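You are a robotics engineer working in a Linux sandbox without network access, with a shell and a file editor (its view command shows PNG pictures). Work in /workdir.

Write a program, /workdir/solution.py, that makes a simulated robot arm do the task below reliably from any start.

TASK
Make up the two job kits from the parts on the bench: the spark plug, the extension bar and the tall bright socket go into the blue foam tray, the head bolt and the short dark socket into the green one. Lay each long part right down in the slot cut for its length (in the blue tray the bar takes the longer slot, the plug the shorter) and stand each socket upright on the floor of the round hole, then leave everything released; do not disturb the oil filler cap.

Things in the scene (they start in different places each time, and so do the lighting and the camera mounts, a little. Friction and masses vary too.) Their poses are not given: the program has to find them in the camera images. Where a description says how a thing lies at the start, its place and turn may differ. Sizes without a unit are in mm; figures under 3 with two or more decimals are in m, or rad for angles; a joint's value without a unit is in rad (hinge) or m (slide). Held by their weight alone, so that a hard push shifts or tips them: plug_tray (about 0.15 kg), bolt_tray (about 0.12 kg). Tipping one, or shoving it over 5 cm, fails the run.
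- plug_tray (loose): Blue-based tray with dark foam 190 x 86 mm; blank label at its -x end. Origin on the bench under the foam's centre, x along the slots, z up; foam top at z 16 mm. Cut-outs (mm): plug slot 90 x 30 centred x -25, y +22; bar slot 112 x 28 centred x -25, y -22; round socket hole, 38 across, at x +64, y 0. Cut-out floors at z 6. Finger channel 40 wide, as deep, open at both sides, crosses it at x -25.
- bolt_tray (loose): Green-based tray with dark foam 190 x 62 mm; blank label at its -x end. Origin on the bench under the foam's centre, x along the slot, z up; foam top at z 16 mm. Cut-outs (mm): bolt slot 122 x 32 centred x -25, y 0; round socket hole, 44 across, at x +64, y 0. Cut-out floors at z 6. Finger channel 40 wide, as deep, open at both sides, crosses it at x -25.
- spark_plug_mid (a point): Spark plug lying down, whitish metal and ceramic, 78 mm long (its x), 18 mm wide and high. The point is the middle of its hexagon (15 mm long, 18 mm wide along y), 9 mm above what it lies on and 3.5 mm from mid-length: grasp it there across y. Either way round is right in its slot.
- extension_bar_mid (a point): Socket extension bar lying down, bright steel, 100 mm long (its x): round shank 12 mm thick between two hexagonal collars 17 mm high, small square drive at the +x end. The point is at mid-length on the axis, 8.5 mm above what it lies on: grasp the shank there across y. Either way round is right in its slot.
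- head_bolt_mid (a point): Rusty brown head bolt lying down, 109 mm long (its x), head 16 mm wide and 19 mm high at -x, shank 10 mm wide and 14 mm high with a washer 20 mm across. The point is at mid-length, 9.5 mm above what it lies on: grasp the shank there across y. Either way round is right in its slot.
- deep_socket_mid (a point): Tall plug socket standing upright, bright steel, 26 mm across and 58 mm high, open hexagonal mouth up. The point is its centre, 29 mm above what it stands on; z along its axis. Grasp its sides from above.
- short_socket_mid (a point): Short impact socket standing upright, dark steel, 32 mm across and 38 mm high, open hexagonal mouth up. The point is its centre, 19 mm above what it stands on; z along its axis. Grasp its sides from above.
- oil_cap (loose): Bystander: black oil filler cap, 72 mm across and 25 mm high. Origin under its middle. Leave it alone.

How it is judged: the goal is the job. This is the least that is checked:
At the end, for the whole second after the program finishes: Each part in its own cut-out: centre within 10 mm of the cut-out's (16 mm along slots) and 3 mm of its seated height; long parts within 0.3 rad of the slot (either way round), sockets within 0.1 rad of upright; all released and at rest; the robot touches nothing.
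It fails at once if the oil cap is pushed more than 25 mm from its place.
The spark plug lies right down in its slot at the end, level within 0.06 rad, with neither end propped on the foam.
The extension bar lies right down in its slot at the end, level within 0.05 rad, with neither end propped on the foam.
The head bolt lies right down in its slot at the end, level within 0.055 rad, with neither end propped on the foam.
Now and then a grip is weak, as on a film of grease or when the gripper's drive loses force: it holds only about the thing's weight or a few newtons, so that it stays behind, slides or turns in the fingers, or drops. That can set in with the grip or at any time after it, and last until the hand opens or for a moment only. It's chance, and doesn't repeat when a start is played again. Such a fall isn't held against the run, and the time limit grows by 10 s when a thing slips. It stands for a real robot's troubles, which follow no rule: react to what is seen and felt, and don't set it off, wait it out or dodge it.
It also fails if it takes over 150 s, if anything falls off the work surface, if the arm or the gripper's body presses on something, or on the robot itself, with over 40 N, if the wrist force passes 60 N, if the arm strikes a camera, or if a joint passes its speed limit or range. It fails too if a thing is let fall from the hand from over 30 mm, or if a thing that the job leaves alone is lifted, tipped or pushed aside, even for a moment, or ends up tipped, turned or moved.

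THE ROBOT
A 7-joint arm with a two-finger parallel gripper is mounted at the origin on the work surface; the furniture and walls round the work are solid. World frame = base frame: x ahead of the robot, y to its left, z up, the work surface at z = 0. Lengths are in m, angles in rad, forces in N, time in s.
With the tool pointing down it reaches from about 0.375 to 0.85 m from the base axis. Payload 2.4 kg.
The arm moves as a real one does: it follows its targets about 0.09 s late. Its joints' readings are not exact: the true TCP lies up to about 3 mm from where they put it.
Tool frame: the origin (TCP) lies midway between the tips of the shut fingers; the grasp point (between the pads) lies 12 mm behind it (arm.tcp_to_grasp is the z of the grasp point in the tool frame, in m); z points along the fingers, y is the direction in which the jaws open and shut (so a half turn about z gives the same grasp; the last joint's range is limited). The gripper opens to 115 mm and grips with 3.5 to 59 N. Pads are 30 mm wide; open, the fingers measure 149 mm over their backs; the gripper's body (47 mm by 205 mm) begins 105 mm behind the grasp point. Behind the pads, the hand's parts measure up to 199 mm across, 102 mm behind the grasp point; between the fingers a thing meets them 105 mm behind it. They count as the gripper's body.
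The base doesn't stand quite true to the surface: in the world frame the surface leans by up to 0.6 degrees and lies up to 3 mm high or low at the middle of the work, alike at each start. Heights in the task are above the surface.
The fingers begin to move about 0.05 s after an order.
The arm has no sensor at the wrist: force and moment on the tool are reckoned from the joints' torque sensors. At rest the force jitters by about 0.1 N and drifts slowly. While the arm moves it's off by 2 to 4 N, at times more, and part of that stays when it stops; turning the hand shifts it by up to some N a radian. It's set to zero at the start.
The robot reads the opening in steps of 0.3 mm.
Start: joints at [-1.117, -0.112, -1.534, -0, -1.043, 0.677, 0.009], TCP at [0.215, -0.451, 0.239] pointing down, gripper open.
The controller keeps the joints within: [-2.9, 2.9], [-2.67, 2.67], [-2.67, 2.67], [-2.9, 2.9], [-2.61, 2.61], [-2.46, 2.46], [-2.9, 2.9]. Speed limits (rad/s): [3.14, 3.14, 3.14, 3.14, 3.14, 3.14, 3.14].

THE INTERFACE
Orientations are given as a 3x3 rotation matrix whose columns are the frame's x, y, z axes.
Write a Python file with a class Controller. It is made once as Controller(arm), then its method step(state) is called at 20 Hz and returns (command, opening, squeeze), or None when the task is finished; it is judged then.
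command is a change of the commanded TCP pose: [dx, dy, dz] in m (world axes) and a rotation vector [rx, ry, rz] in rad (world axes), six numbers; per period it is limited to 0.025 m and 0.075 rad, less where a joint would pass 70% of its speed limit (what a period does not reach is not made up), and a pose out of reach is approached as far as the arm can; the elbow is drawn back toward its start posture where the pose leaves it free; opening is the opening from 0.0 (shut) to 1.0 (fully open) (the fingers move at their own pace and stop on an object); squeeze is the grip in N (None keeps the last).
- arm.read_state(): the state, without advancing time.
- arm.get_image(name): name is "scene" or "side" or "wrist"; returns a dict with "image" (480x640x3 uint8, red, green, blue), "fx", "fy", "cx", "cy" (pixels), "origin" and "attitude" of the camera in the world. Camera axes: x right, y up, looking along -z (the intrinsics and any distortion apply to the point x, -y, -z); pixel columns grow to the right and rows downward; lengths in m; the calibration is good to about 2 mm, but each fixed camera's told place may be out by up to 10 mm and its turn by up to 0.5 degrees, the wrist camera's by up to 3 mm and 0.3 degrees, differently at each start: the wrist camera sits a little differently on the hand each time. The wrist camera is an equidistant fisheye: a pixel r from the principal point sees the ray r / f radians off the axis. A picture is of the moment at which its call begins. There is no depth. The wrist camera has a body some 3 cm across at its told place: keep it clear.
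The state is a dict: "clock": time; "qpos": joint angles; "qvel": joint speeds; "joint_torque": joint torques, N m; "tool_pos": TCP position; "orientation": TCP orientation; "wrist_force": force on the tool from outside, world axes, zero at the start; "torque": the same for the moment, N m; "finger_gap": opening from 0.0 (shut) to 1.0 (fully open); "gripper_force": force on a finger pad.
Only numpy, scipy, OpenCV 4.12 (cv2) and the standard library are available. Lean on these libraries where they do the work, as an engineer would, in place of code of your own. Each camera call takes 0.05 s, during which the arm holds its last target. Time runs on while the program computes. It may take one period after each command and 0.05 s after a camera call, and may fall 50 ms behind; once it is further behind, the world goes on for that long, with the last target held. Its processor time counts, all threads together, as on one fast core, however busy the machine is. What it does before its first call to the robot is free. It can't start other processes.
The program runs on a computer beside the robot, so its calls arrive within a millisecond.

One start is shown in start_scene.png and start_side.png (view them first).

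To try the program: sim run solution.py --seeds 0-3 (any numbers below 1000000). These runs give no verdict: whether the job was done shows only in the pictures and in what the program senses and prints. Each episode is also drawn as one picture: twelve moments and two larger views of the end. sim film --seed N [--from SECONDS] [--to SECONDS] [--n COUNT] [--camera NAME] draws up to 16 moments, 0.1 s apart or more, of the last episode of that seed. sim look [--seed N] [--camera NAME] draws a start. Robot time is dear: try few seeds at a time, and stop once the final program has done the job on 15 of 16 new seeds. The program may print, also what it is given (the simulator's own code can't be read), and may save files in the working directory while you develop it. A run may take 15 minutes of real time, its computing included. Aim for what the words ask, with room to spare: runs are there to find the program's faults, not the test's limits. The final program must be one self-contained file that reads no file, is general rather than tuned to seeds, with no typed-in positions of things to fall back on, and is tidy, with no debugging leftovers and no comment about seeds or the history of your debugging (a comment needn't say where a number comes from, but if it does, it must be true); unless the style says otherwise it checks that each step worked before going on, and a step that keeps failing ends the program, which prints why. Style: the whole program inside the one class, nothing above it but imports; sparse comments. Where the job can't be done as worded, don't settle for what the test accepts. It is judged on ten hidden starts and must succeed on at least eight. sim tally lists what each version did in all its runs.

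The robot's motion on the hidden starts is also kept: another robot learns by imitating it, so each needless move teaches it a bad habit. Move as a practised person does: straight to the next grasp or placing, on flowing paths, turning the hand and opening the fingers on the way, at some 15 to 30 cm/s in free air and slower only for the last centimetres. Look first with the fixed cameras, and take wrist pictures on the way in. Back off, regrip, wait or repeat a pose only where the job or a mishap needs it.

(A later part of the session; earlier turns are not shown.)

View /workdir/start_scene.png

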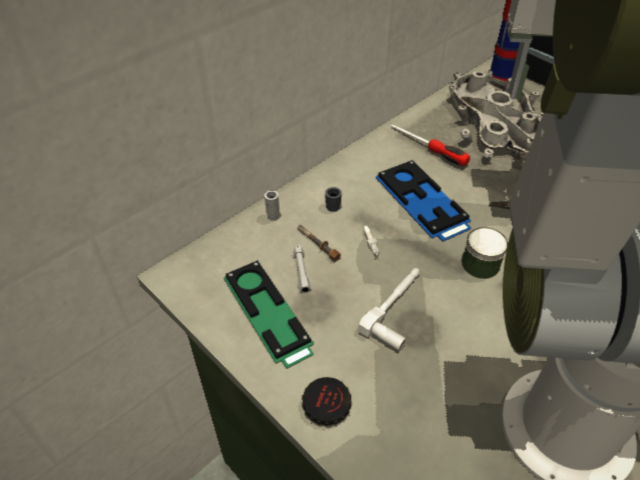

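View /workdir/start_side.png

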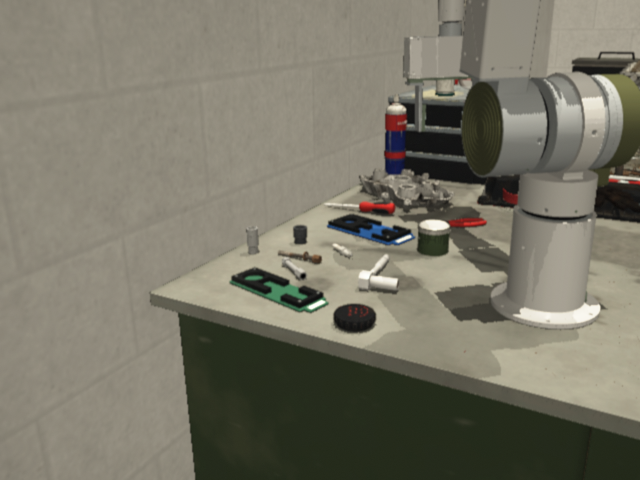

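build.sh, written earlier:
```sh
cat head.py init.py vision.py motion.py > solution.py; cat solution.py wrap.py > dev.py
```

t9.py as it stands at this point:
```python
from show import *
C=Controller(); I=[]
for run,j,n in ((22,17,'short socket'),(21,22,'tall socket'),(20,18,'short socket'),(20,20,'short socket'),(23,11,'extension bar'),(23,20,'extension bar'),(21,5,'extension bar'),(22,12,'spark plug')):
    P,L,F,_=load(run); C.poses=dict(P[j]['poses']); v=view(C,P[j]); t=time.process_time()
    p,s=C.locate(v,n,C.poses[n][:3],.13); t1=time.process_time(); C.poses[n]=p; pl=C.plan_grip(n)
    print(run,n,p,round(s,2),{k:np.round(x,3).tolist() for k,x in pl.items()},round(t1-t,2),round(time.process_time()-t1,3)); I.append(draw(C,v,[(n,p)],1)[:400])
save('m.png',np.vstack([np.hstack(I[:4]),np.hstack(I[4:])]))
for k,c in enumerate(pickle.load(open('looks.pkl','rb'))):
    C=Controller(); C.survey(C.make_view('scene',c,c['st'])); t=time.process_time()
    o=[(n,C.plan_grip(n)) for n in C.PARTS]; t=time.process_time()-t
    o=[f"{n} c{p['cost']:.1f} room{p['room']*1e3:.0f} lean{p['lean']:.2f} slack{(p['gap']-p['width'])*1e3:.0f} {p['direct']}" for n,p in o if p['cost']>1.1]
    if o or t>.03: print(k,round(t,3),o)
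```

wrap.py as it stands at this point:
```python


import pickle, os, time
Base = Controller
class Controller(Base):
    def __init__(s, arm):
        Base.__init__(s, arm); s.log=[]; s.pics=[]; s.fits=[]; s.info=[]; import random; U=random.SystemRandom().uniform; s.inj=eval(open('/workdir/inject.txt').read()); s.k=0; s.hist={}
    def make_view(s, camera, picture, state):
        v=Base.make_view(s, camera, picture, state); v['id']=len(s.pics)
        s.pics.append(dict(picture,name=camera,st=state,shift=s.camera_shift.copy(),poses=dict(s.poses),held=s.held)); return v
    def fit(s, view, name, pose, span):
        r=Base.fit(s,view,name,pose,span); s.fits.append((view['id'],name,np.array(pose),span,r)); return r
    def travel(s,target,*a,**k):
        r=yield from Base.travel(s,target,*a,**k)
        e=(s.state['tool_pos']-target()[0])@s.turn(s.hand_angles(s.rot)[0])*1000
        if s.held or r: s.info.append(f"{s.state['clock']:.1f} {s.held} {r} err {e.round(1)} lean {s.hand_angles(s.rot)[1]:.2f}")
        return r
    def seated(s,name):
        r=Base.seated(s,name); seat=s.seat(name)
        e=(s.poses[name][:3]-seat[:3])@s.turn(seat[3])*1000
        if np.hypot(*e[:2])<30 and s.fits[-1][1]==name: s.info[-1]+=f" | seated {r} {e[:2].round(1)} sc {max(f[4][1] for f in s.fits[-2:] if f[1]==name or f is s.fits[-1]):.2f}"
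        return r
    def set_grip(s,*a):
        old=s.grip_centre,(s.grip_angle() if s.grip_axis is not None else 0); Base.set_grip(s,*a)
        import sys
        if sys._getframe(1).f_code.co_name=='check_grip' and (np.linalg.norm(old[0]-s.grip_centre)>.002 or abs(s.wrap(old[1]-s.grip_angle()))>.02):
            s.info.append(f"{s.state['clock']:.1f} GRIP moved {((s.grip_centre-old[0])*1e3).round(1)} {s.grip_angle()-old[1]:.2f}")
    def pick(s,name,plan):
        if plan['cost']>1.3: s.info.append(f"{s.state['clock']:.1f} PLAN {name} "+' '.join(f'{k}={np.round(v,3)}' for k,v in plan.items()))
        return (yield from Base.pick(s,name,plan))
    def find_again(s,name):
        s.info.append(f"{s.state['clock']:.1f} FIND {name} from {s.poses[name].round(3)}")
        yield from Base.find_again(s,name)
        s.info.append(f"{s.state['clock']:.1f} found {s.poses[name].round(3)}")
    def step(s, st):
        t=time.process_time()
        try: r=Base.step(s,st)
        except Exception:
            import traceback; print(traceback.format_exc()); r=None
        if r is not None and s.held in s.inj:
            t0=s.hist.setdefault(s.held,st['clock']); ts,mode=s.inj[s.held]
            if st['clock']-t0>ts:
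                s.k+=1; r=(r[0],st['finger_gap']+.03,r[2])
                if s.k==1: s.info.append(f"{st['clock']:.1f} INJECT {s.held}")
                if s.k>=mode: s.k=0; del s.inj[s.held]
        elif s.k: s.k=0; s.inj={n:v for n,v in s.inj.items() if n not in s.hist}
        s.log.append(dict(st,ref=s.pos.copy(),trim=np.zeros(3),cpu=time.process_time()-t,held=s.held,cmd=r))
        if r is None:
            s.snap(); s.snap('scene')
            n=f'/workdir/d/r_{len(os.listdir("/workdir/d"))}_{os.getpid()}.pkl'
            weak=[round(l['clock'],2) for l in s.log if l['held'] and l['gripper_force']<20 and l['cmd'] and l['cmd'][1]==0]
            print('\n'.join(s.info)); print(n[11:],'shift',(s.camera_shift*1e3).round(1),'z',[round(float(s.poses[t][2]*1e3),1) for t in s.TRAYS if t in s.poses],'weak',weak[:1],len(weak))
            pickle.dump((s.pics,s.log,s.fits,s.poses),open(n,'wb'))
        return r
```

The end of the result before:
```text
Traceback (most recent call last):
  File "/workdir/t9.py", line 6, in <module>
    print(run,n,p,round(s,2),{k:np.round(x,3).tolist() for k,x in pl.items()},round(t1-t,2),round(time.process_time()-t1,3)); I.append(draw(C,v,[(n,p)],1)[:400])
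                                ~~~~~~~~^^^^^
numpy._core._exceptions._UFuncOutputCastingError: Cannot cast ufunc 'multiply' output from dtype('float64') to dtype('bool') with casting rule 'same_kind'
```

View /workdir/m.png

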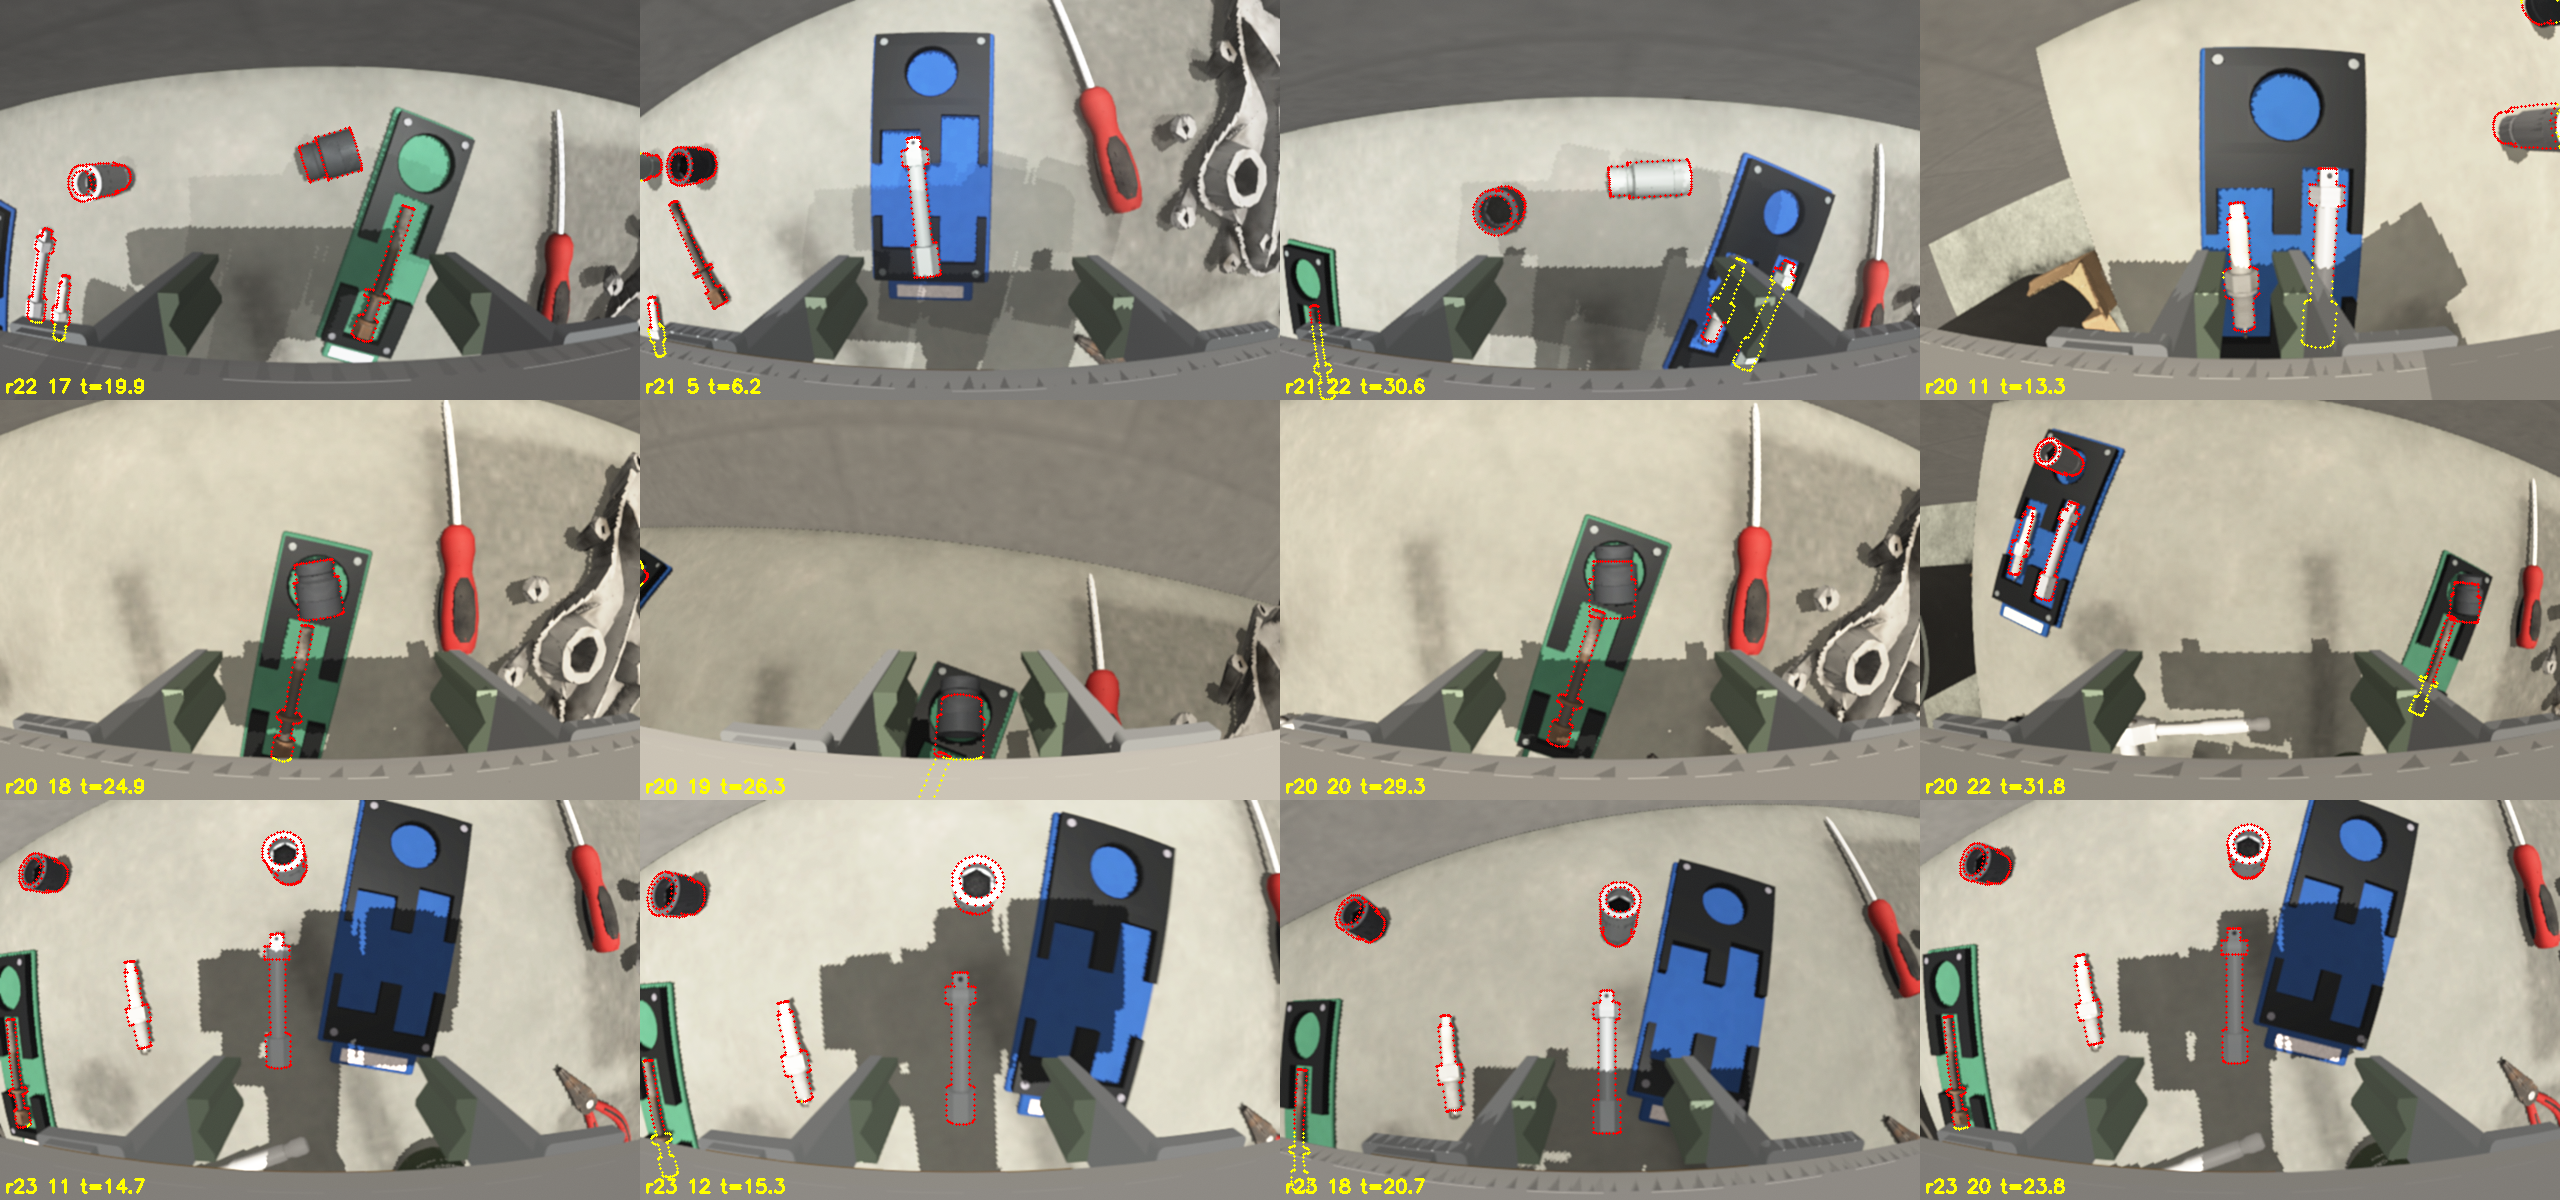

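```bash
cd /workdir; sed -i 's/np.round(x,3)/np.round(x*1.0,3)/' t9.py; sed -i 's/np.round(v,3)/np.round(v*1.0,3)/' wrap.py; sh build.sh; python3 t9.py
```

View /workdir/m.png

```text
22 short socket [ 0.5382 -0.312   0.0149  4.7322  0.    ] 0.59 {'cost': 5.64, 'yaw': 0.02, 'lean': 0.2, 'width': 0.038, 'gap': 0.046, 'room': 0.039, 'direct': 0.0, 'offset': [0.006, 0.0, -0.005]} 0.96 0.019
21 tall socket [ 0.5522 -0.2922  0.0132  4.5109  0.    ] 0.59 {'cost': 4.75, 'yaw': -0.201, 'lean': 0.25, 'width': 0.058, 'gap': 0.082, 'room': 0.032, 'direct': 0.0, 'offset': [0.001, -0.0, -0.005]} 1.51 0.015
20 short socket [ 0.4091 -0.3773  0.0133  3.0129  0.298 ] 0.52 {'cost': 7.558, 'yaw': -1.699, 'lean': 0.0, 'width': 0.038, 'gap': 0.062, 'room': 0.0, 'direct': 0.0, 'offset': [0.0, 0.0, 0.006]} 2.6 0.367
20 short socket [ 0.409  -0.3789  0.0133  2.9969  0.234 ] 0.53 {'cost': 7.382, 'yaw': -1.715, 'lean': 0.0, 'width': 0.038, 'gap': 0.062, 'room': 0.003, 'direct': 0.0, 'offset': [0.008, -0.0, 0.006]} 2.29 0.352
23 extension bar [ 0.4209 -0.1893  0.009   5.7959  0.    ] 0.65 {'cost': 0.24, 'yaw': -0.487, 'lean': 0.0, 'width': 0.012, 'gap': 0.036, 'room': 0.069, 'direct': 1.0, 'offset': [0.004, 0.0, -0.005]} 0.29 0.003
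23 extension bar [ 0.4207 -0.1883  0.0088  5.7955  0.    ] 0.65 {'cost': 4.0, 'yaw': 1.083, 'lean': 0.0, 'width': 0.1, 'gap': 0.115, 'room': 0.007, 'direct': 0.0, 'offset': [0.0, 0.0, -0.005]} 0.27 0.028
21 extension bar [ 0.4199 -0.3347  0.0222  5.8345 -0.1587] 0.76 {'cost': 0.234, 'yaw': -0.449, 'lean': -0.109, 'width': 0.012, 'gap': 0.036, 'room': 0.125, 'direct': 1.0, 'offset': [-0.0, -0.0, -0.003]} 0.41 0.002
22 spark plug [ 0.4772 -0.0239  0.0084  5.5969  0.    ] 0.4 {'cost': 4.0, 'yaw': 0.884, 'lean': 0.0, 'width': 0.078, 'gap': 0.102, 'room': 0.015, 'direct': 0.0, 'offset': [0.0, -0.0, -0.005]} 0.25 0.038
15 0.068 ['spark plug c2.6 room3 lean0.00 slack8 True', 'head bolt c1.5 room5 lean0.00 slack8 True']
32 0.034 ['extension bar c4.0 room110 lean0.00 slack15 False']
35 0.017 ['tall socket c1.5 room7 lean0.35 slack17 True']
38 0.05 ['spark plug c1.4 room6 lean0.00 slack8 True', 'head bolt c1.4 room6 lean0.00 slack8 True']
```

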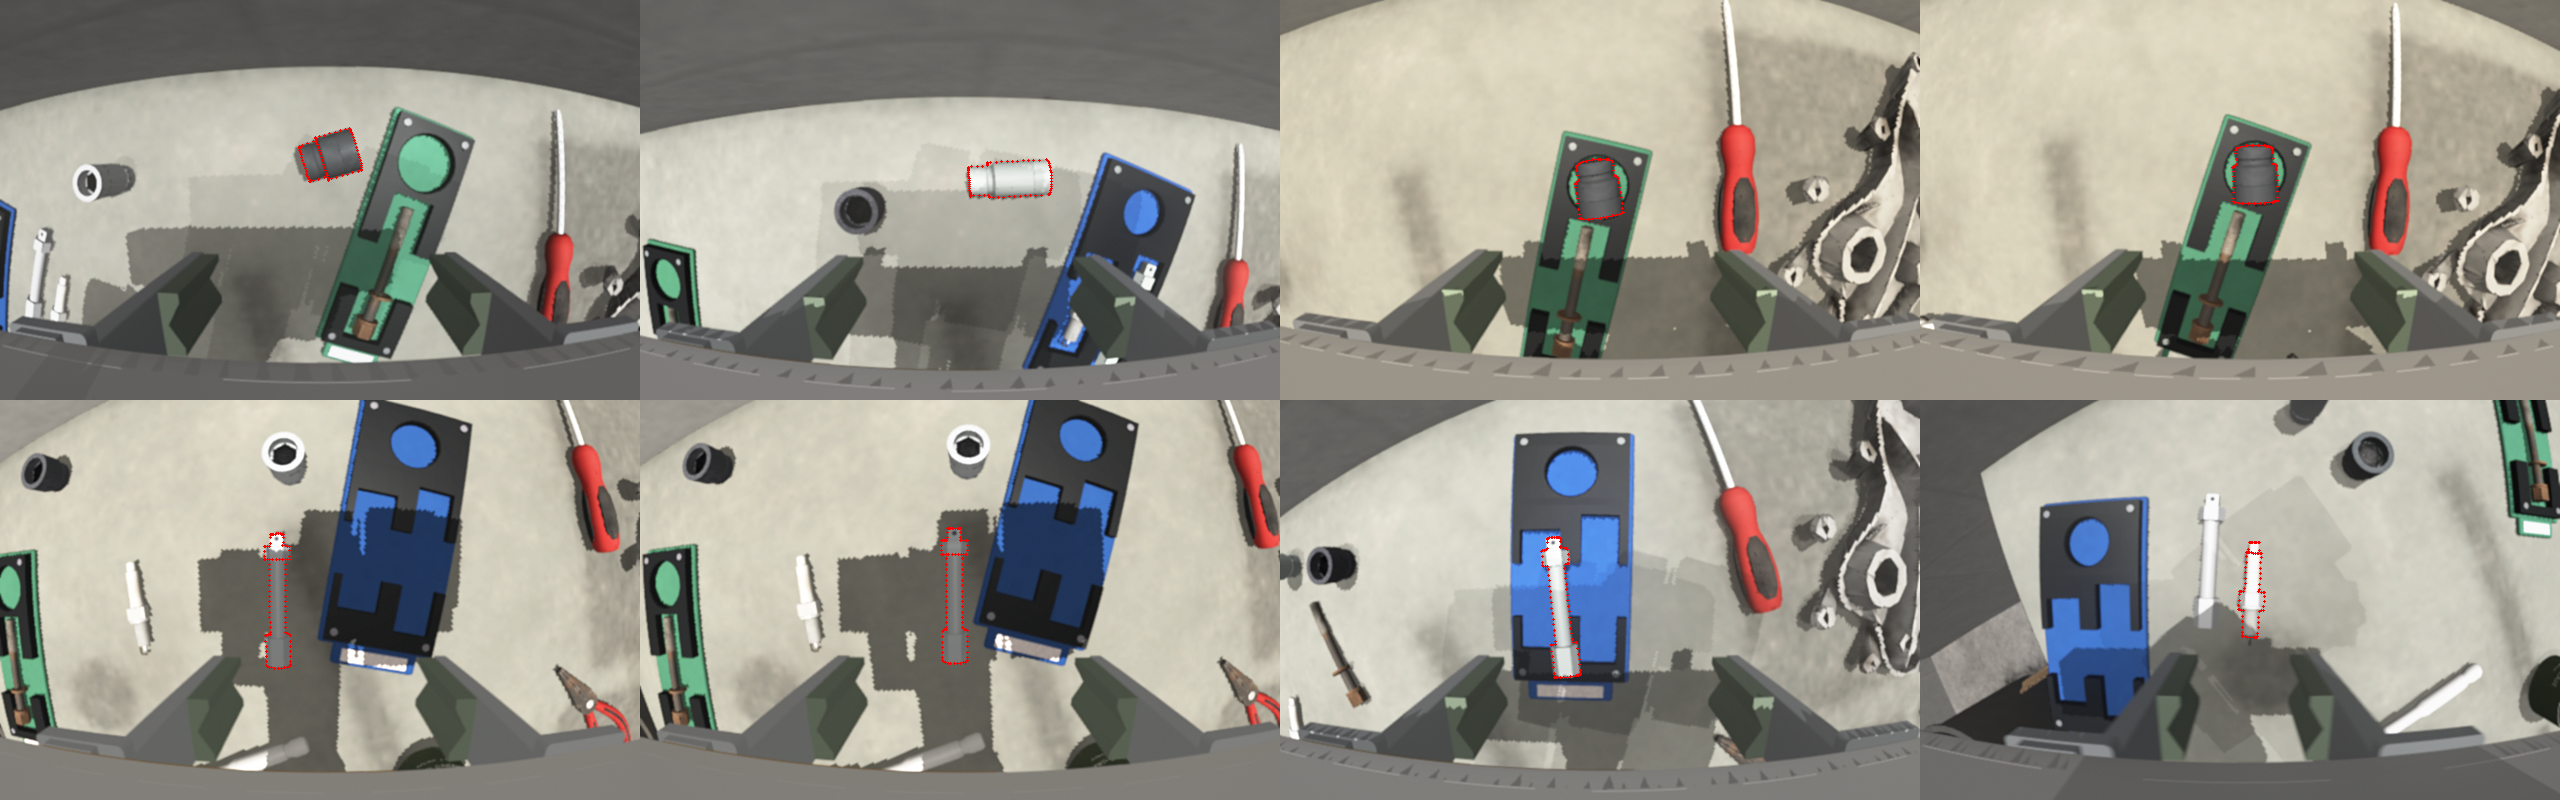

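```bash
cd /workdir && cat build.sh inject.txt && wc -l head.py init.py vision.py motion.py wrap.py && cat head.py init.py vision.py
```

```bash
cd /workdir && cat motion.py
```

```bash
cd /workdir && cat wrap.py show.py t9.py; sim tally; ls d | tail -40
```

```text
cat head.py init.py vision.py motion.py > solution.py; cat solution.py wrap.py > dev.py
{'tall socket':(U(.7,1.4),7),'short socket':(U(.7,1.4),7),'spark plug':(U(.8,1.4),4),'extension bar':(U(.8,1.4),4),'head bolt':(U(.9,1.4),4)}
   52 head.py
   22 init.py
  353 vision.py
  643 motion.py
   54 wrap.py
 1124 total
import itertools

import cv2
import numpy as np
from scipy.spatial.transform import Rotation


class Controller:
    """Kits five parts into two foam trays.

    Things are found by fitting their known outlines to image edges. A pose is
    (x, y, z, yaw, pitch): a part's centre and axis, or a tray's origin and x axis.
    """

    # Outlines and cut-outs are in mm, all else in m. A profile lists cylinders (from, to, radius).
    # cues weigh the signs of a part's edge (a fall in its colour, a fall in brightness) on bench and tray.
    PARTS = {
        "spark plug": dict(
            profile=[(-32, -11.5, 6), (-11.5, 1.5, 9.5), (1.5, 31, 5.5), (31, 39, 4)],
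            colour="white", cues=[(5, 9), (5, 9)], rest=0.009, width=0.018, half=0.039, hold=-0.001,
            tray="blue", seat=(-25, 22), upright=False),
        "extension bar": dict(
            profile=[(-50, -27, 9.5), (-27, 31, 6), (31, 41, 9.5), (41, 50, 4.8)],
            colour="steel", cues=[(8, 2), (6, 5)], rest=0.0085, width=0.012, half=0.05, hold=0.0,
            tray="blue", seat=(-25, -22), upright=False),
        "head bolt": dict(
            profile=[(-54.5, -39, 8.3), (-39, -20, 4.7), (-20, -17, 10), (-17, 54.5, 4.7)],
            colour="rust", cues=[(9, 0), (6, 8)], rest=0.0095, width=0.010, half=0.0545, hold=0.001, droop=0.065,
            tray="green", seat=(-25, 0), upright=False),
        "short socket": dict(
            profile=[(-19, -6, 13.6), (-6, 19, 16)], bore=11.6,
            colour="dark", cues=[(8, -2.5), (6, 6)], rest=0.019, width=0.032, half=0.019, hold=0.0,
            tray="green", seat=(64, 0), upright=True),
        "tall socket": dict(
            profile=[(-29, -15, 10.7), (-15, 29, 13)], bore=9.1,
            colour="steel", cues=[(8, 1), (6, 5)], rest=0.029, width=0.026, half=0.029, hold=0.0,
            tray="blue", seat=(64, 0), upright=True),
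    }
    TRAYS = {
        "blue": dict(half=43, slots=[(90, 30, 22), (112, 28, -22)], hole=19, hue=(-0.5, -0.5, 1)),
        "green": dict(half=31, slots=[(122, 32, 0)], hole=22, hue=(-0.7, 1, -0.3)),
    }
    FLOOR, FOAM = 0.006, 0.016
    OPENING, SQUEEZE, PERIOD = 0.115, 35.0, 0.05
    SPEED, TURN_RATE, FINGER_SPEED, RAMP = 0.27, 0.9, 0.115, 0.5
    TRIES = 6
    START = np.array([0.215, -0.451, 0.239])
    UP = np.array([0.0, 0.0, 1.0])
    # The workshop wall behind the bench: heading of its normal and distance from the base.
    WALL_YAW, WALL_DIST = -0.27, 0.672
    OUT = np.array([np.cos(WALL_YAW), np.sin(WALL_YAW), 0.0])

    def __init__(self, arm):
        cv2.setNumThreads(1)
        self.arm = arm
        self.shapes = {name: self.part_rims(part) for name, part in self.PARTS.items()}
        self.shapes.update({name: self.tray_walls(tray) for name, tray in self.TRAYS.items()})
        self.poses, self.jobs = {}, []
        self.rough, self.seen_close = set(self.shapes), set()
        self.camera_shift = np.zeros(3)
        self.state = self.pos = self.rot = None
        self.velocity, self.gap, self.squeeze = np.zeros(3), self.OPENING, self.SQUEEZE
        self.held = self.grip_width = self.grip_centre = self.grip_axis = None
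        self.sag = self.free_force = 0.0
        self.program = self.run()

    def step(self, state):
        self.state = state
        try:
            return next(self.program, None)
        except RuntimeError as error:
            print(f"Stopping: {error}.")
            return None

    # ---------------------------------------------------------------- outlines

    @staticmethod
    def axis(pose):
        yaw, pitch = pose[3:]
        return np.array([np.cos(yaw) * np.cos(pitch), np.sin(yaw) * np.cos(pitch), np.sin(pitch)])

    @staticmethod
    def turn(yaw):
        return Rotation.from_rotvec([0, 0, yaw]).as_matrix()

    def part_rims(self, part):
        """Points round the steps of a profile (x, radius, angle, facing) and along it (x, radius, side)."""
        profile = part["profile"]
        radii = [0] + [r for _, _, r in profile] + [0]
        angles = np.linspace(0, 2 * np.pi, 40 if part["upright"] else 24, endpoint=False) + 0.07
        rims, sides = [], []
        for i, (lo, hi, r) in enumerate(profile):
            for x, facing, beside in ((lo, -1, radii[i]), (hi, 1, radii[i + 2])):
                rims += [(x / 1e3, r / 1e3, a, facing) for a in angles if r > beside]
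            sides += [(x / 1e3, r / 1e3, s) for x in np.arange(lo + 2.5, hi - 2, 4) for s in (-1, 1)]
        return np.array(rims), np.array(sides)

    @staticmethod
    def inside_silhouette(part, points, eye):
        """Which lines of sight, given in the part's frame, pass through one of its cylinders."""
        lo, hi, r = np.transpose(part["profile"])[:, :, None] / 1e3
        sight = points - eye
        first, last = ((x - eye[0]) / (sight[:, 0] + 1e-9) for x in (lo + 0.0003, hi - 0.0003))
        nearest = -(sight[:, 1:] @ eye[1:]) / np.sum(sight[:, 1:] ** 2, axis=1)
        nearest = np.clip(nearest, np.minimum(first, last), np.maximum(first, last))
        return np.any(np.linalg.norm(eye[1:] + nearest[..., None] * sight[:, 1:], axis=2) < r - 0.0008, axis=0)

    def part_outline(self, name, pose, eye):
        """Silhouette seen from eye: points, tangents, outward directions and cue weights."""
        part, (rims, sides) = self.PARTS[name], self.shapes[name]
        centre, u = pose[:3], self.axis(pose - (0, 0, 0, 0, part.get("droop", 0)))
        cue = part["cues"][int(self.on_tray(centre[None])[0])]
        s = np.cross(u, eye - centre + 1e-7)
        off_axis = np.linalg.norm(s) / np.linalg.norm(eye - centre)
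        s /= np.linalg.norm(s)
        w = np.cross(s, u)
        x, r, angle, facing = rims.T[:, :, None]
        radial = np.cos(angle) * s + np.sin(angle) * w
        tangent = np.cos(angle) * w - np.sin(angle) * s
        points = centre + x * u + r * radial
        cap_seen = ((eye - points) @ u) * facing[:, 0] > 0
        keep = cap_seen != (np.sum((eye - points) * radial, axis=1) > 0)
        keep &= ~self.inside_silhouette(part, (points - centre) @ np.c_[u, s, w], (eye - centre) @ np.c_[u, s, w])
        groups = [(points[keep], tangent[keep], (radial + facing * u)[keep], cue)]
        x, r, side = sides[:len(sides) * (off_axis > 0.25)].T[:, :, None]
        groups.append((centre + x * u + r * side * s, np.tile(u, (len(x), 1)), side * s, cue))
        if "bore" in part:
            mouth = cap_seen & (facing[:, 0] > 0) & (off_axis < 0.9)
            mouth[::2] = False
            groups.append((points[mouth], tangent[mouth], radial[mouth], (0, 12)))
            groups.append((centre + part["half"] * u + part["bore"] / 1e3 * radial[mouth],
                           tangent[mouth], radial[mouth], (0, -12)))
        cues = np.vstack([np.tile(g[3], (len(g[0]), 1)) for g in groups])
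        return *(np.vstack([g[k] for g in groups]) for k in range(3)), cues

    def tray_walls(self, tray):
        """Points along the walls of the cut-outs, with directions into the foam."""
        walls = []
        for length, width, y in tray["slots"]:
            for end, side in itertools.product((-1, 1), repeat=2):
                walls += [(-25 + end * x, y + side * width / 2, 0, side) for x in np.arange(23, length / 2 - 2, 5)]
                walls += [(-25 + end * length / 2, y + side * d, end, 0) for d in np.arange(2, width / 2 - 2, 3)]
        for y in np.arange(2 - tray["half"], tray["half"] - 1, 3):
            if all(abs(y - mid) > width / 2 + 1.5 for _, width, mid in tray["slots"]):
                walls += [(-25 + end * 20, y, end, 0) for end in (-1, 1)]
        for a in np.linspace(0, 2 * np.pi, 40, endpoint=False):
            walls.append((64 + tray["hole"] * np.cos(a), tray["hole"] * np.sin(a), np.cos(a), np.sin(a)))
        walls = np.array(walls)
        return np.pad(walls[:, :2] / 1e3, ((0, 0), (0, 1))), np.pad(walls[:, 2:], ((0, 0), (0, 1)))

    def tray_outline(self, name, pose, eye):
        """The coloured floor ends at the foot of a wall that is seen, at the top of one that is not."""
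        points, outward = (a @ self.turn(pose[3]).T for a in self.shapes[name])
        points = points + pose[:3]
        seen = np.sum((eye - points) * outward, axis=1) < 0
        points[:, 2] += np.where(seen, self.FLOOR, self.FOAM)
        return points, np.cross(self.UP, outward), outward, np.full((len(points), 1), 0.12)

    def pad_outline(self, view, pose):
        """Edges of the green finger pads, shifted by pose[:3]."""
        back, rows = view["gap"] / 2 + 0.0085, []
        for side in (-1, 1):
            rows += [(-0.0137, side * back, z, 0, 0, 1, 0, side, 0) for z in np.linspace(-0.005, -0.059, 16)]
            rows += [(x, side * back, -0.063, 1, 0, 0, 0, side, 0) for x in np.linspace(-0.011, 0.011, 8)]
            for y in side * (back - np.linspace(0.0015, 0.007, 6)):
                rows += [(-0.0137, y, -0.002, 0, 1, 0, -1, 0, 0), (0.0137, y, -0.063, 0, 1, 0, 1, 0, 0)]
        points, tangent, outward = (a @ view["rot"].T for a in np.hsplit(np.array(rows), 3))
        return points + view["pos"] + pose[:3], tangent, outward, np.full((len(rows), 1), 20)

    # ------------------------------------------------------------------ vision

    def make_view(self, camera, picture, state):
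        view = dict(picture, wrist=camera == "wrist", pos=state["tool_pos"], rot=state["orientation"],
                    gap=state["finger_gap"] * self.OPENING, features={})
        if view["wrist"]:
            view["origin"] = view["origin"] + view["rot"] @ self.camera_shift
        view["smooth"] = cv2.GaussianBlur(view["image"].astype(np.float32), (5, 5), 0.8)
        return view

    @staticmethod
    def project(view, points):
        q = ((points - view["origin"]) @ view["attitude"]).astype(np.float32)
        x, y, z = q[..., 0], -q[..., 1], -q[..., 2]
        if view["wrist"]:
            r = np.sqrt(x * x + y * y) + 1e-9
            k = np.arctan2(r, z) / r
        else:
            k = 1 / z
        return np.stack([view["cx"] + view["fx"] * k * x, view["cy"] + view["fy"] * k * y], -1).astype(np.float32)

    def visible(self, view, points):
        """Which points are in the picture and not behind the hand."""
        uv = self.project(view, points)
        ok = np.all((uv > 3) & (uv < (636, 476)), axis=-1)
        if view["wrist"]:
            eye = (view["origin"] - view["pos"]) @ view["rot"]
            local = (points - view["pos"]) @ view["rot"]
            slope = (local[:, :2] - eye[:2]) / (local[:, 2:] - eye[2])
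            ok &= slope[:, 0] < 0.6
            for z in np.linspace(0, -0.11, 12):
                x, y = np.abs(eye[:2] + slope * (z - eye[2])).T
                thick = 0.016 - 0.14 * z if z > -0.095 else 0.06
                inside = (x < 0.0155) & (y > view["gap"] / 2 + 0.0008) & (y < view["gap"] / 2 + thick)
                ok &= ~(inside & (local[:, 2] > z))
        return ok

    def bench_grid(self, view, z, spacing):
        """Points at height z over the part of the bench that is within reach and in view."""
        x, y = np.meshgrid(np.arange(0.2, 0.8, spacing), np.arange(-0.5, 0.25, spacing))
        grid = np.stack([x, y, np.full_like(x, z)], -1)
        grid = grid[(np.hypot(x, y) > 0.35) & (grid @ self.OUT < self.WALL_DIST - 0.008)]
        return grid[self.visible(view, grid)]

    def sample(self, view, image, points):
        u, v = np.int32(np.round(self.project(view, points))).T
        return image[np.clip(v, 0, 479), np.clip(u, 0, 639)]

    def colours(self, view):
        """Log red/green and blue/green, which shadows leave alone, and log brightness, against the lit bench."""
        if "colours" not in view:
            red, green, blue = cv2.split(cv2.log(view["smooth"] + 6))
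            grid = self.bench_grid(view, 0, 0.015)
            grid = grid[~self.on_tray(grid, 0.008)]
            view["colours"] = [image - np.float32(np.percentile(self.sample(view, image, grid), rank))
                               for image, rank in ((red - green, 50), (blue - green, 50), (green, 80))]
        return view["colours"]

    def cue_maps(self, view, name):
        """The images in which a thing stands out. For a part, the first is how like it each pixel is, 0 to 1."""
        def ramp(image, zero, one):
            return np.clip((image - zero) * (1 / (one - zero)), 0, 1)

        if name in self.TRAYS:
            return [cv2.transform(view["smooth"], np.float32([self.TRAYS[name]["hue"]]))]
        if name == "pads":
            return [cv2.transform(cv2.log(view["smooth"] + 6), np.float32([(-1, 2, -1)]))]
        red, blue, bright = self.colours(view)
        grey = ramp(red, -0.25, -0.12)
        colour = self.PARTS[name]["colour"]
        if colour == "rust":
            like = ramp(red, 0.008, 0.045)
        elif colour == "white":
            stands_out = cv2.morphologyEx(bright, cv2.MORPH_TOPHAT, np.ones((49, 49) if view["wrist"] else (19, 19)))
            tint = blue + 0.6 * np.maximum(red, 0) + 0.02 * ramp(stands_out, 0.1, 0.3)
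            like = grey * ramp(tint, 0.01, 0.04) * ramp(bright, -1.0, -0.6)
        else:
            like = grey * ramp(blue - 0.5 * red, 0.01, 0.048)
            like *= ramp(bright, -1.2, -0.75) if colour == "steel" else ramp(bright, -0.05, -0.3)
        like = cv2.GaussianBlur(cv2.morphologyEx(like, cv2.MORPH_OPEN, np.ones((3, 3))), (5, 5), 0.7)
        return [like, grey * np.maximum(bright + 2.2, 0)]

    def features(self, view, name):
        """A thing's first cue map, and the x and y gradients of all of them."""
        if name not in view["features"]:
            maps = self.cue_maps(view, name)
            stack = cv2.merge(maps)
            view["features"][name] = maps[0], [cv2.Sobel(stack, -1, i, 1 - i, scale=0.125) for i in (1, 0)]
        return view["features"][name]

    def outline(self, view, name, pose):
        """The outline's points, and weights that turn image gradients there into edge strength."""
        if name in self.PARTS:
            points, tangent, outward, cues = self.part_outline(name, pose, view["origin"])
        elif name in self.TRAYS:
            points, tangent, outward, cues = self.tray_outline(name, pose, view["origin"])
        else:
            points, tangent, outward, cues = self.pad_outline(view, pose)
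        across = np.cross(tangent, points - view["origin"])
        across *= 0.01 * np.sign(np.sum(across * outward, axis=1, keepdims=True))
        normal = self.project(view, points + across) - self.project(view, points)
        normal /= np.linalg.norm(normal, axis=1, keepdims=True) + 1e-9
        return points, (-normal.T[:, :, None] * cues).astype(np.float32)

    def edge_scores(self, view, name, uv, weights):
        """Mean edge strength, 0 to 1, for each row of pixel positions."""
        strength = 0
        for gradient, weight in zip(self.features(view, name)[1], weights):
            strength = strength + cv2.remap(gradient, uv, None, cv2.INTER_LINEAR).reshape(len(uv), *weight.shape) * weight
        strength = np.maximum(strength, 0) @ np.ones(weights.shape[2], np.float32)
        return np.mean(strength / (1 + strength), axis=1)

    def fit(self, view, name, pose, span):
        """Best pose within span (along, across, up, yaw, pitch), its score and the share of it in view."""
        pose, span = np.array(pose, float), np.array(span, float)
        free, frame, change = np.flatnonzero(span), self.turn(pose[3]), np.zeros(5)
        step = np.array([1.0, 1.0, 2.0, 20.0, 40.0]) * (0.0016 if view["wrist"] else 0.002)
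        counts = np.ceil(span / step)
        for level in range(6):
            if level < 2:
                points, weights = self.outline(view, name, pose)
                if level == 0 and np.prod(2 * counts + 1) > 1000:
                    points, weights = points[::3], weights[:, ::3]
                seen = self.visible(view, points) | (name == "pads")
                if seen.mean() < 0.3:
                    return pose, 0.0, seen.mean()
                points, weights = points[seen], weights[:, seen]
                arm = points - pose[:3]
                moves = [*frame.T, np.cross(self.UP, arm), np.cross(-frame[:, 1], arm)]
                uv = self.project(view, points)
                slopes = np.array([(self.project(view, points + 0.002 * moves[k]) - uv).ravel() / 0.002 for k in free])
            axes = [np.arange(-counts[k], counts[k] + 1) * step[k] for k in free]
            grid = np.stack(np.meshgrid(*axes), -1).reshape(-1, len(free)).astype(np.float32)
            trials = uv + (grid @ slopes).reshape(len(grid), -1, 2)
            scores = self.edge_scores(view, name, trials, weights)
            best = np.argmax(scores)
            change[free] = grid[best]
            pose += np.r_[frame @ change[:3], change[3:]]
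            uv, step, counts = trials[best], step / 2, np.full(5, 2 if len(free) < 4 and level < 2 else 1)
        score = float(scores[best])
        if name in self.PARTS:
            score *= 0.3 + 0.7 * self.filled(view, name, pose)
        return pose, score, seen.mean()

    def filled(self, view, name, pose):
        """How much of a part at this pose has its colour."""
        part, frame = self.PARTS[name], self.turn(pose[3])
        if self.lying(pose):
            points = pose[:3] + np.linspace(-0.8, 0.9, 20)[:, None] * part["half"] * self.axis(pose)
        else:
            angle = np.linspace(0, 2 * np.pi, 20)[:, None]
            ring = np.cos(angle) * frame[:, 1] + np.sin(angle) * np.cross(frame[:, 1], self.axis(pose))
            points = pose[:3] + part["half"] * self.axis(pose) + (part["width"] / 2 - 0.002) * ring
        points = points[self.visible(view, points)]
        return self.sample(view, self.features(view, name)[0], points).sum() / max(len(points), 1)

    def search(self, view, name, starts, keep=6):
        """Scores every (pose, centres) start and fits the best few distinct ones, best first."""
        found = []
        for pose, centres in starts:
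            points, weights = self.outline(view, name, pose)
            uv = self.project(view, points[::2] + (centres - pose[:3])[:, None])
            scores = self.edge_scores(view, name, uv, weights[:, ::2])
            found += [(scores[i], np.r_[centres[i], pose[3:]]) for i in np.argsort(-scores)[:3]]
        chosen = []
        for _, pose in sorted(found, key=lambda f: -f[0]):
            if len(chosen) < keep and all(np.linalg.norm(pose[:3] - c[:3]) > 0.012
                                          or self.axis(pose) @ self.axis(c) < 0.8 for c in chosen):
                chosen.append(pose)
        fits = [self.fit(view, name, pose, (0.005, 0.005, 0, 0.1 * (pose[4] < 1), 0))[:2] for pose in chosen]
        return sorted(fits, key=lambda f: -f[1])

    def search_tray(self, view, name):
        grid = self.bench_grid(view, self.FLOOR, 0.003)
        red, blue, _ = (self.sample(view, image, grid) for image in self.colours(view))
        floor = grid[(red < -0.25) & ((blue > 0.3) == (name == "blue"))]
        if len(floor) < 100:
            return []
        floor = floor[np.linalg.norm(floor - np.median(floor, axis=0), axis=1) < 0.13]
        middle = floor.mean(axis=0) * (1, 1, 0)
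        along = np.linalg.eigh(np.cov(floor[:, :2].T))[1][:, 1]
        steps = np.arange(-0.03, 0.031, 0.003)
        centres = middle + np.array([(x, y, 0) for x in steps for y in steps])
        yaws = np.arctan2(along[1], along[0]) + np.add.outer((0, np.pi), (-0.12, -0.06, 0, 0.06, 0.12)).ravel()
        return self.search(view, name, [(np.r_[middle, yaw, 0], centres) for yaw in yaws], keep=2)

    def search_part(self, view, name, allowed, base=0.0, lying=False):
        """Looks for a part resting at height base wherever its colour shows and allowed(points) holds."""
        upright = self.PARTS[name]["upright"] and not lying
        grid = self.bench_grid(view, base + self.rest_height(name, not upright), 0.003)
        grid = grid[allowed(grid)]
        like = cv2.dilate(self.features(view, name)[0], np.ones((15, 15) if upright and view["wrist"] else (3, 3)))
        centres = grid[self.sample(view, like, grid) > 0.4]
        # Centres share an outline where it hardly changes among them.
        keys = self.on_tray(centres) + upright * np.round(centres[:, :2] / 0.05) @ (2, 200)
        groups = [centres[keys == key] for key in np.unique(keys)]
        turns = [(0, np.pi / 2)] if upright else [(yaw, 0) for yaw in np.linspace(0, 2 * np.pi, 50, endpoint=False)]
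        middles = [group[np.argmin(np.linalg.norm(group - group.mean(axis=0), axis=1))] for group in groups]
        return self.search(view, name, [(np.r_[middle, turn], group) for middle, group in zip(middles, groups) for turn in turns])

    def on_tray(self, points, margin=0.0, label_only=False):
        inside = np.zeros(len(points), bool)
        for name in self.TRAYS.keys() & self.poses.keys():
            pose = self.poses[name]
            x, y, _ = ((points - pose[:3]) @ self.turn(pose[3])).T
            far_end = -0.097 if label_only else 0.095
            inside |= (x > -0.115 - margin) & (x < far_end + margin) & (abs(y) < self.TRAYS[name]["half"] / 1e3 + margin)
        return inside

    def behind_parts(self, view, points, name):
        """Which points are covered in the picture by known parts other than the named one."""
        mask = np.zeros((480, 640), np.uint8)
        for other in self.PARTS.keys() & self.poses.keys() - {name}:
            uv = self.project(view, self.part_outline(other, self.poses[other], view["origin"])[0])
            cv2.fillConvexPoly(mask, cv2.convexHull(np.int32(np.round(uv))), 1)
        return self.sample(view, cv2.dilate(mask, np.ones((5, 5))), points) > 0

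    def mute_foam_edges(self, view, name):
        """Dark foam passes for a dark part, so the trays' own edges are taken out of its cues."""
        keep = np.ones((480, 640), np.float32)
        for tray, shape in self.TRAYS.items():
            pose = self.poses[tray]
            slots = self.tray_outline(tray, pose, view["origin"])[0][self.shapes[tray][0][:, 0] < 0.04]
            for point in np.int32(np.round(self.project(view, slots))):
                cv2.circle(keep, point.tolist(), 4, 0, -1)
            corners = np.array([(95, 1), (-95, 1), (-95, -1), (95, -1), (95, 1)]) * (1, shape["half"]) / 1e3
            rim = np.concatenate([np.linspace(a, b, 6) for a, b in zip(corners, corners[1:])])
            for z in np.linspace(0, self.FOAM, 4):
                points = pose[:3] + np.c_[rim, np.full(len(rim), z)] @ self.turn(pose[3]).T
                cv2.polylines(keep, [np.int32(np.round(self.project(view, points)))], False, 0, 7)
        for gradient in self.features(view, name)[1]:
            gradient *= keep[..., None]

    def survey(self, view):
        """Finds the trays and parts in a fixed camera's picture. Returns what is missing, if anything."""
        for name in self.TRAYS:
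            fits = self.search_tray(view, name)
            if not fits or fits[0][1] < 0.25:
                return f"the {name} tray"
            self.poses[name] = fits[0][0]
        middle = (self.poses["blue"][:3] + self.poses["green"][:3]) / 2
        # The plainest parts go first, so that the others are not looked for where they lie.
        for name in reversed(self.PARTS):
            fits = self.search_part(view, name, lambda points: (
                (np.linalg.norm(points - middle, axis=1) < 0.25) & ~self.on_tray(points, 0.003)
                & ~self.behind_parts(view, points, name)))
            if not fits or fits[0][1] < 0.22:
                return f"the {name}"
            self.poses[name] = fits[0][0]
        return None

    def calibrate(self, view):
        """The pads' true place is known, so where they appear gives the error in the camera's place."""
        shift, score, _ = self.fit(view, "pads", np.zeros(5), (0.005, 0.005, 0.005, 0, 0))
        if score > 0.3:
            self.camera_shift = self.camera_shift - shift[:3] @ view["rot"]
        return score
```

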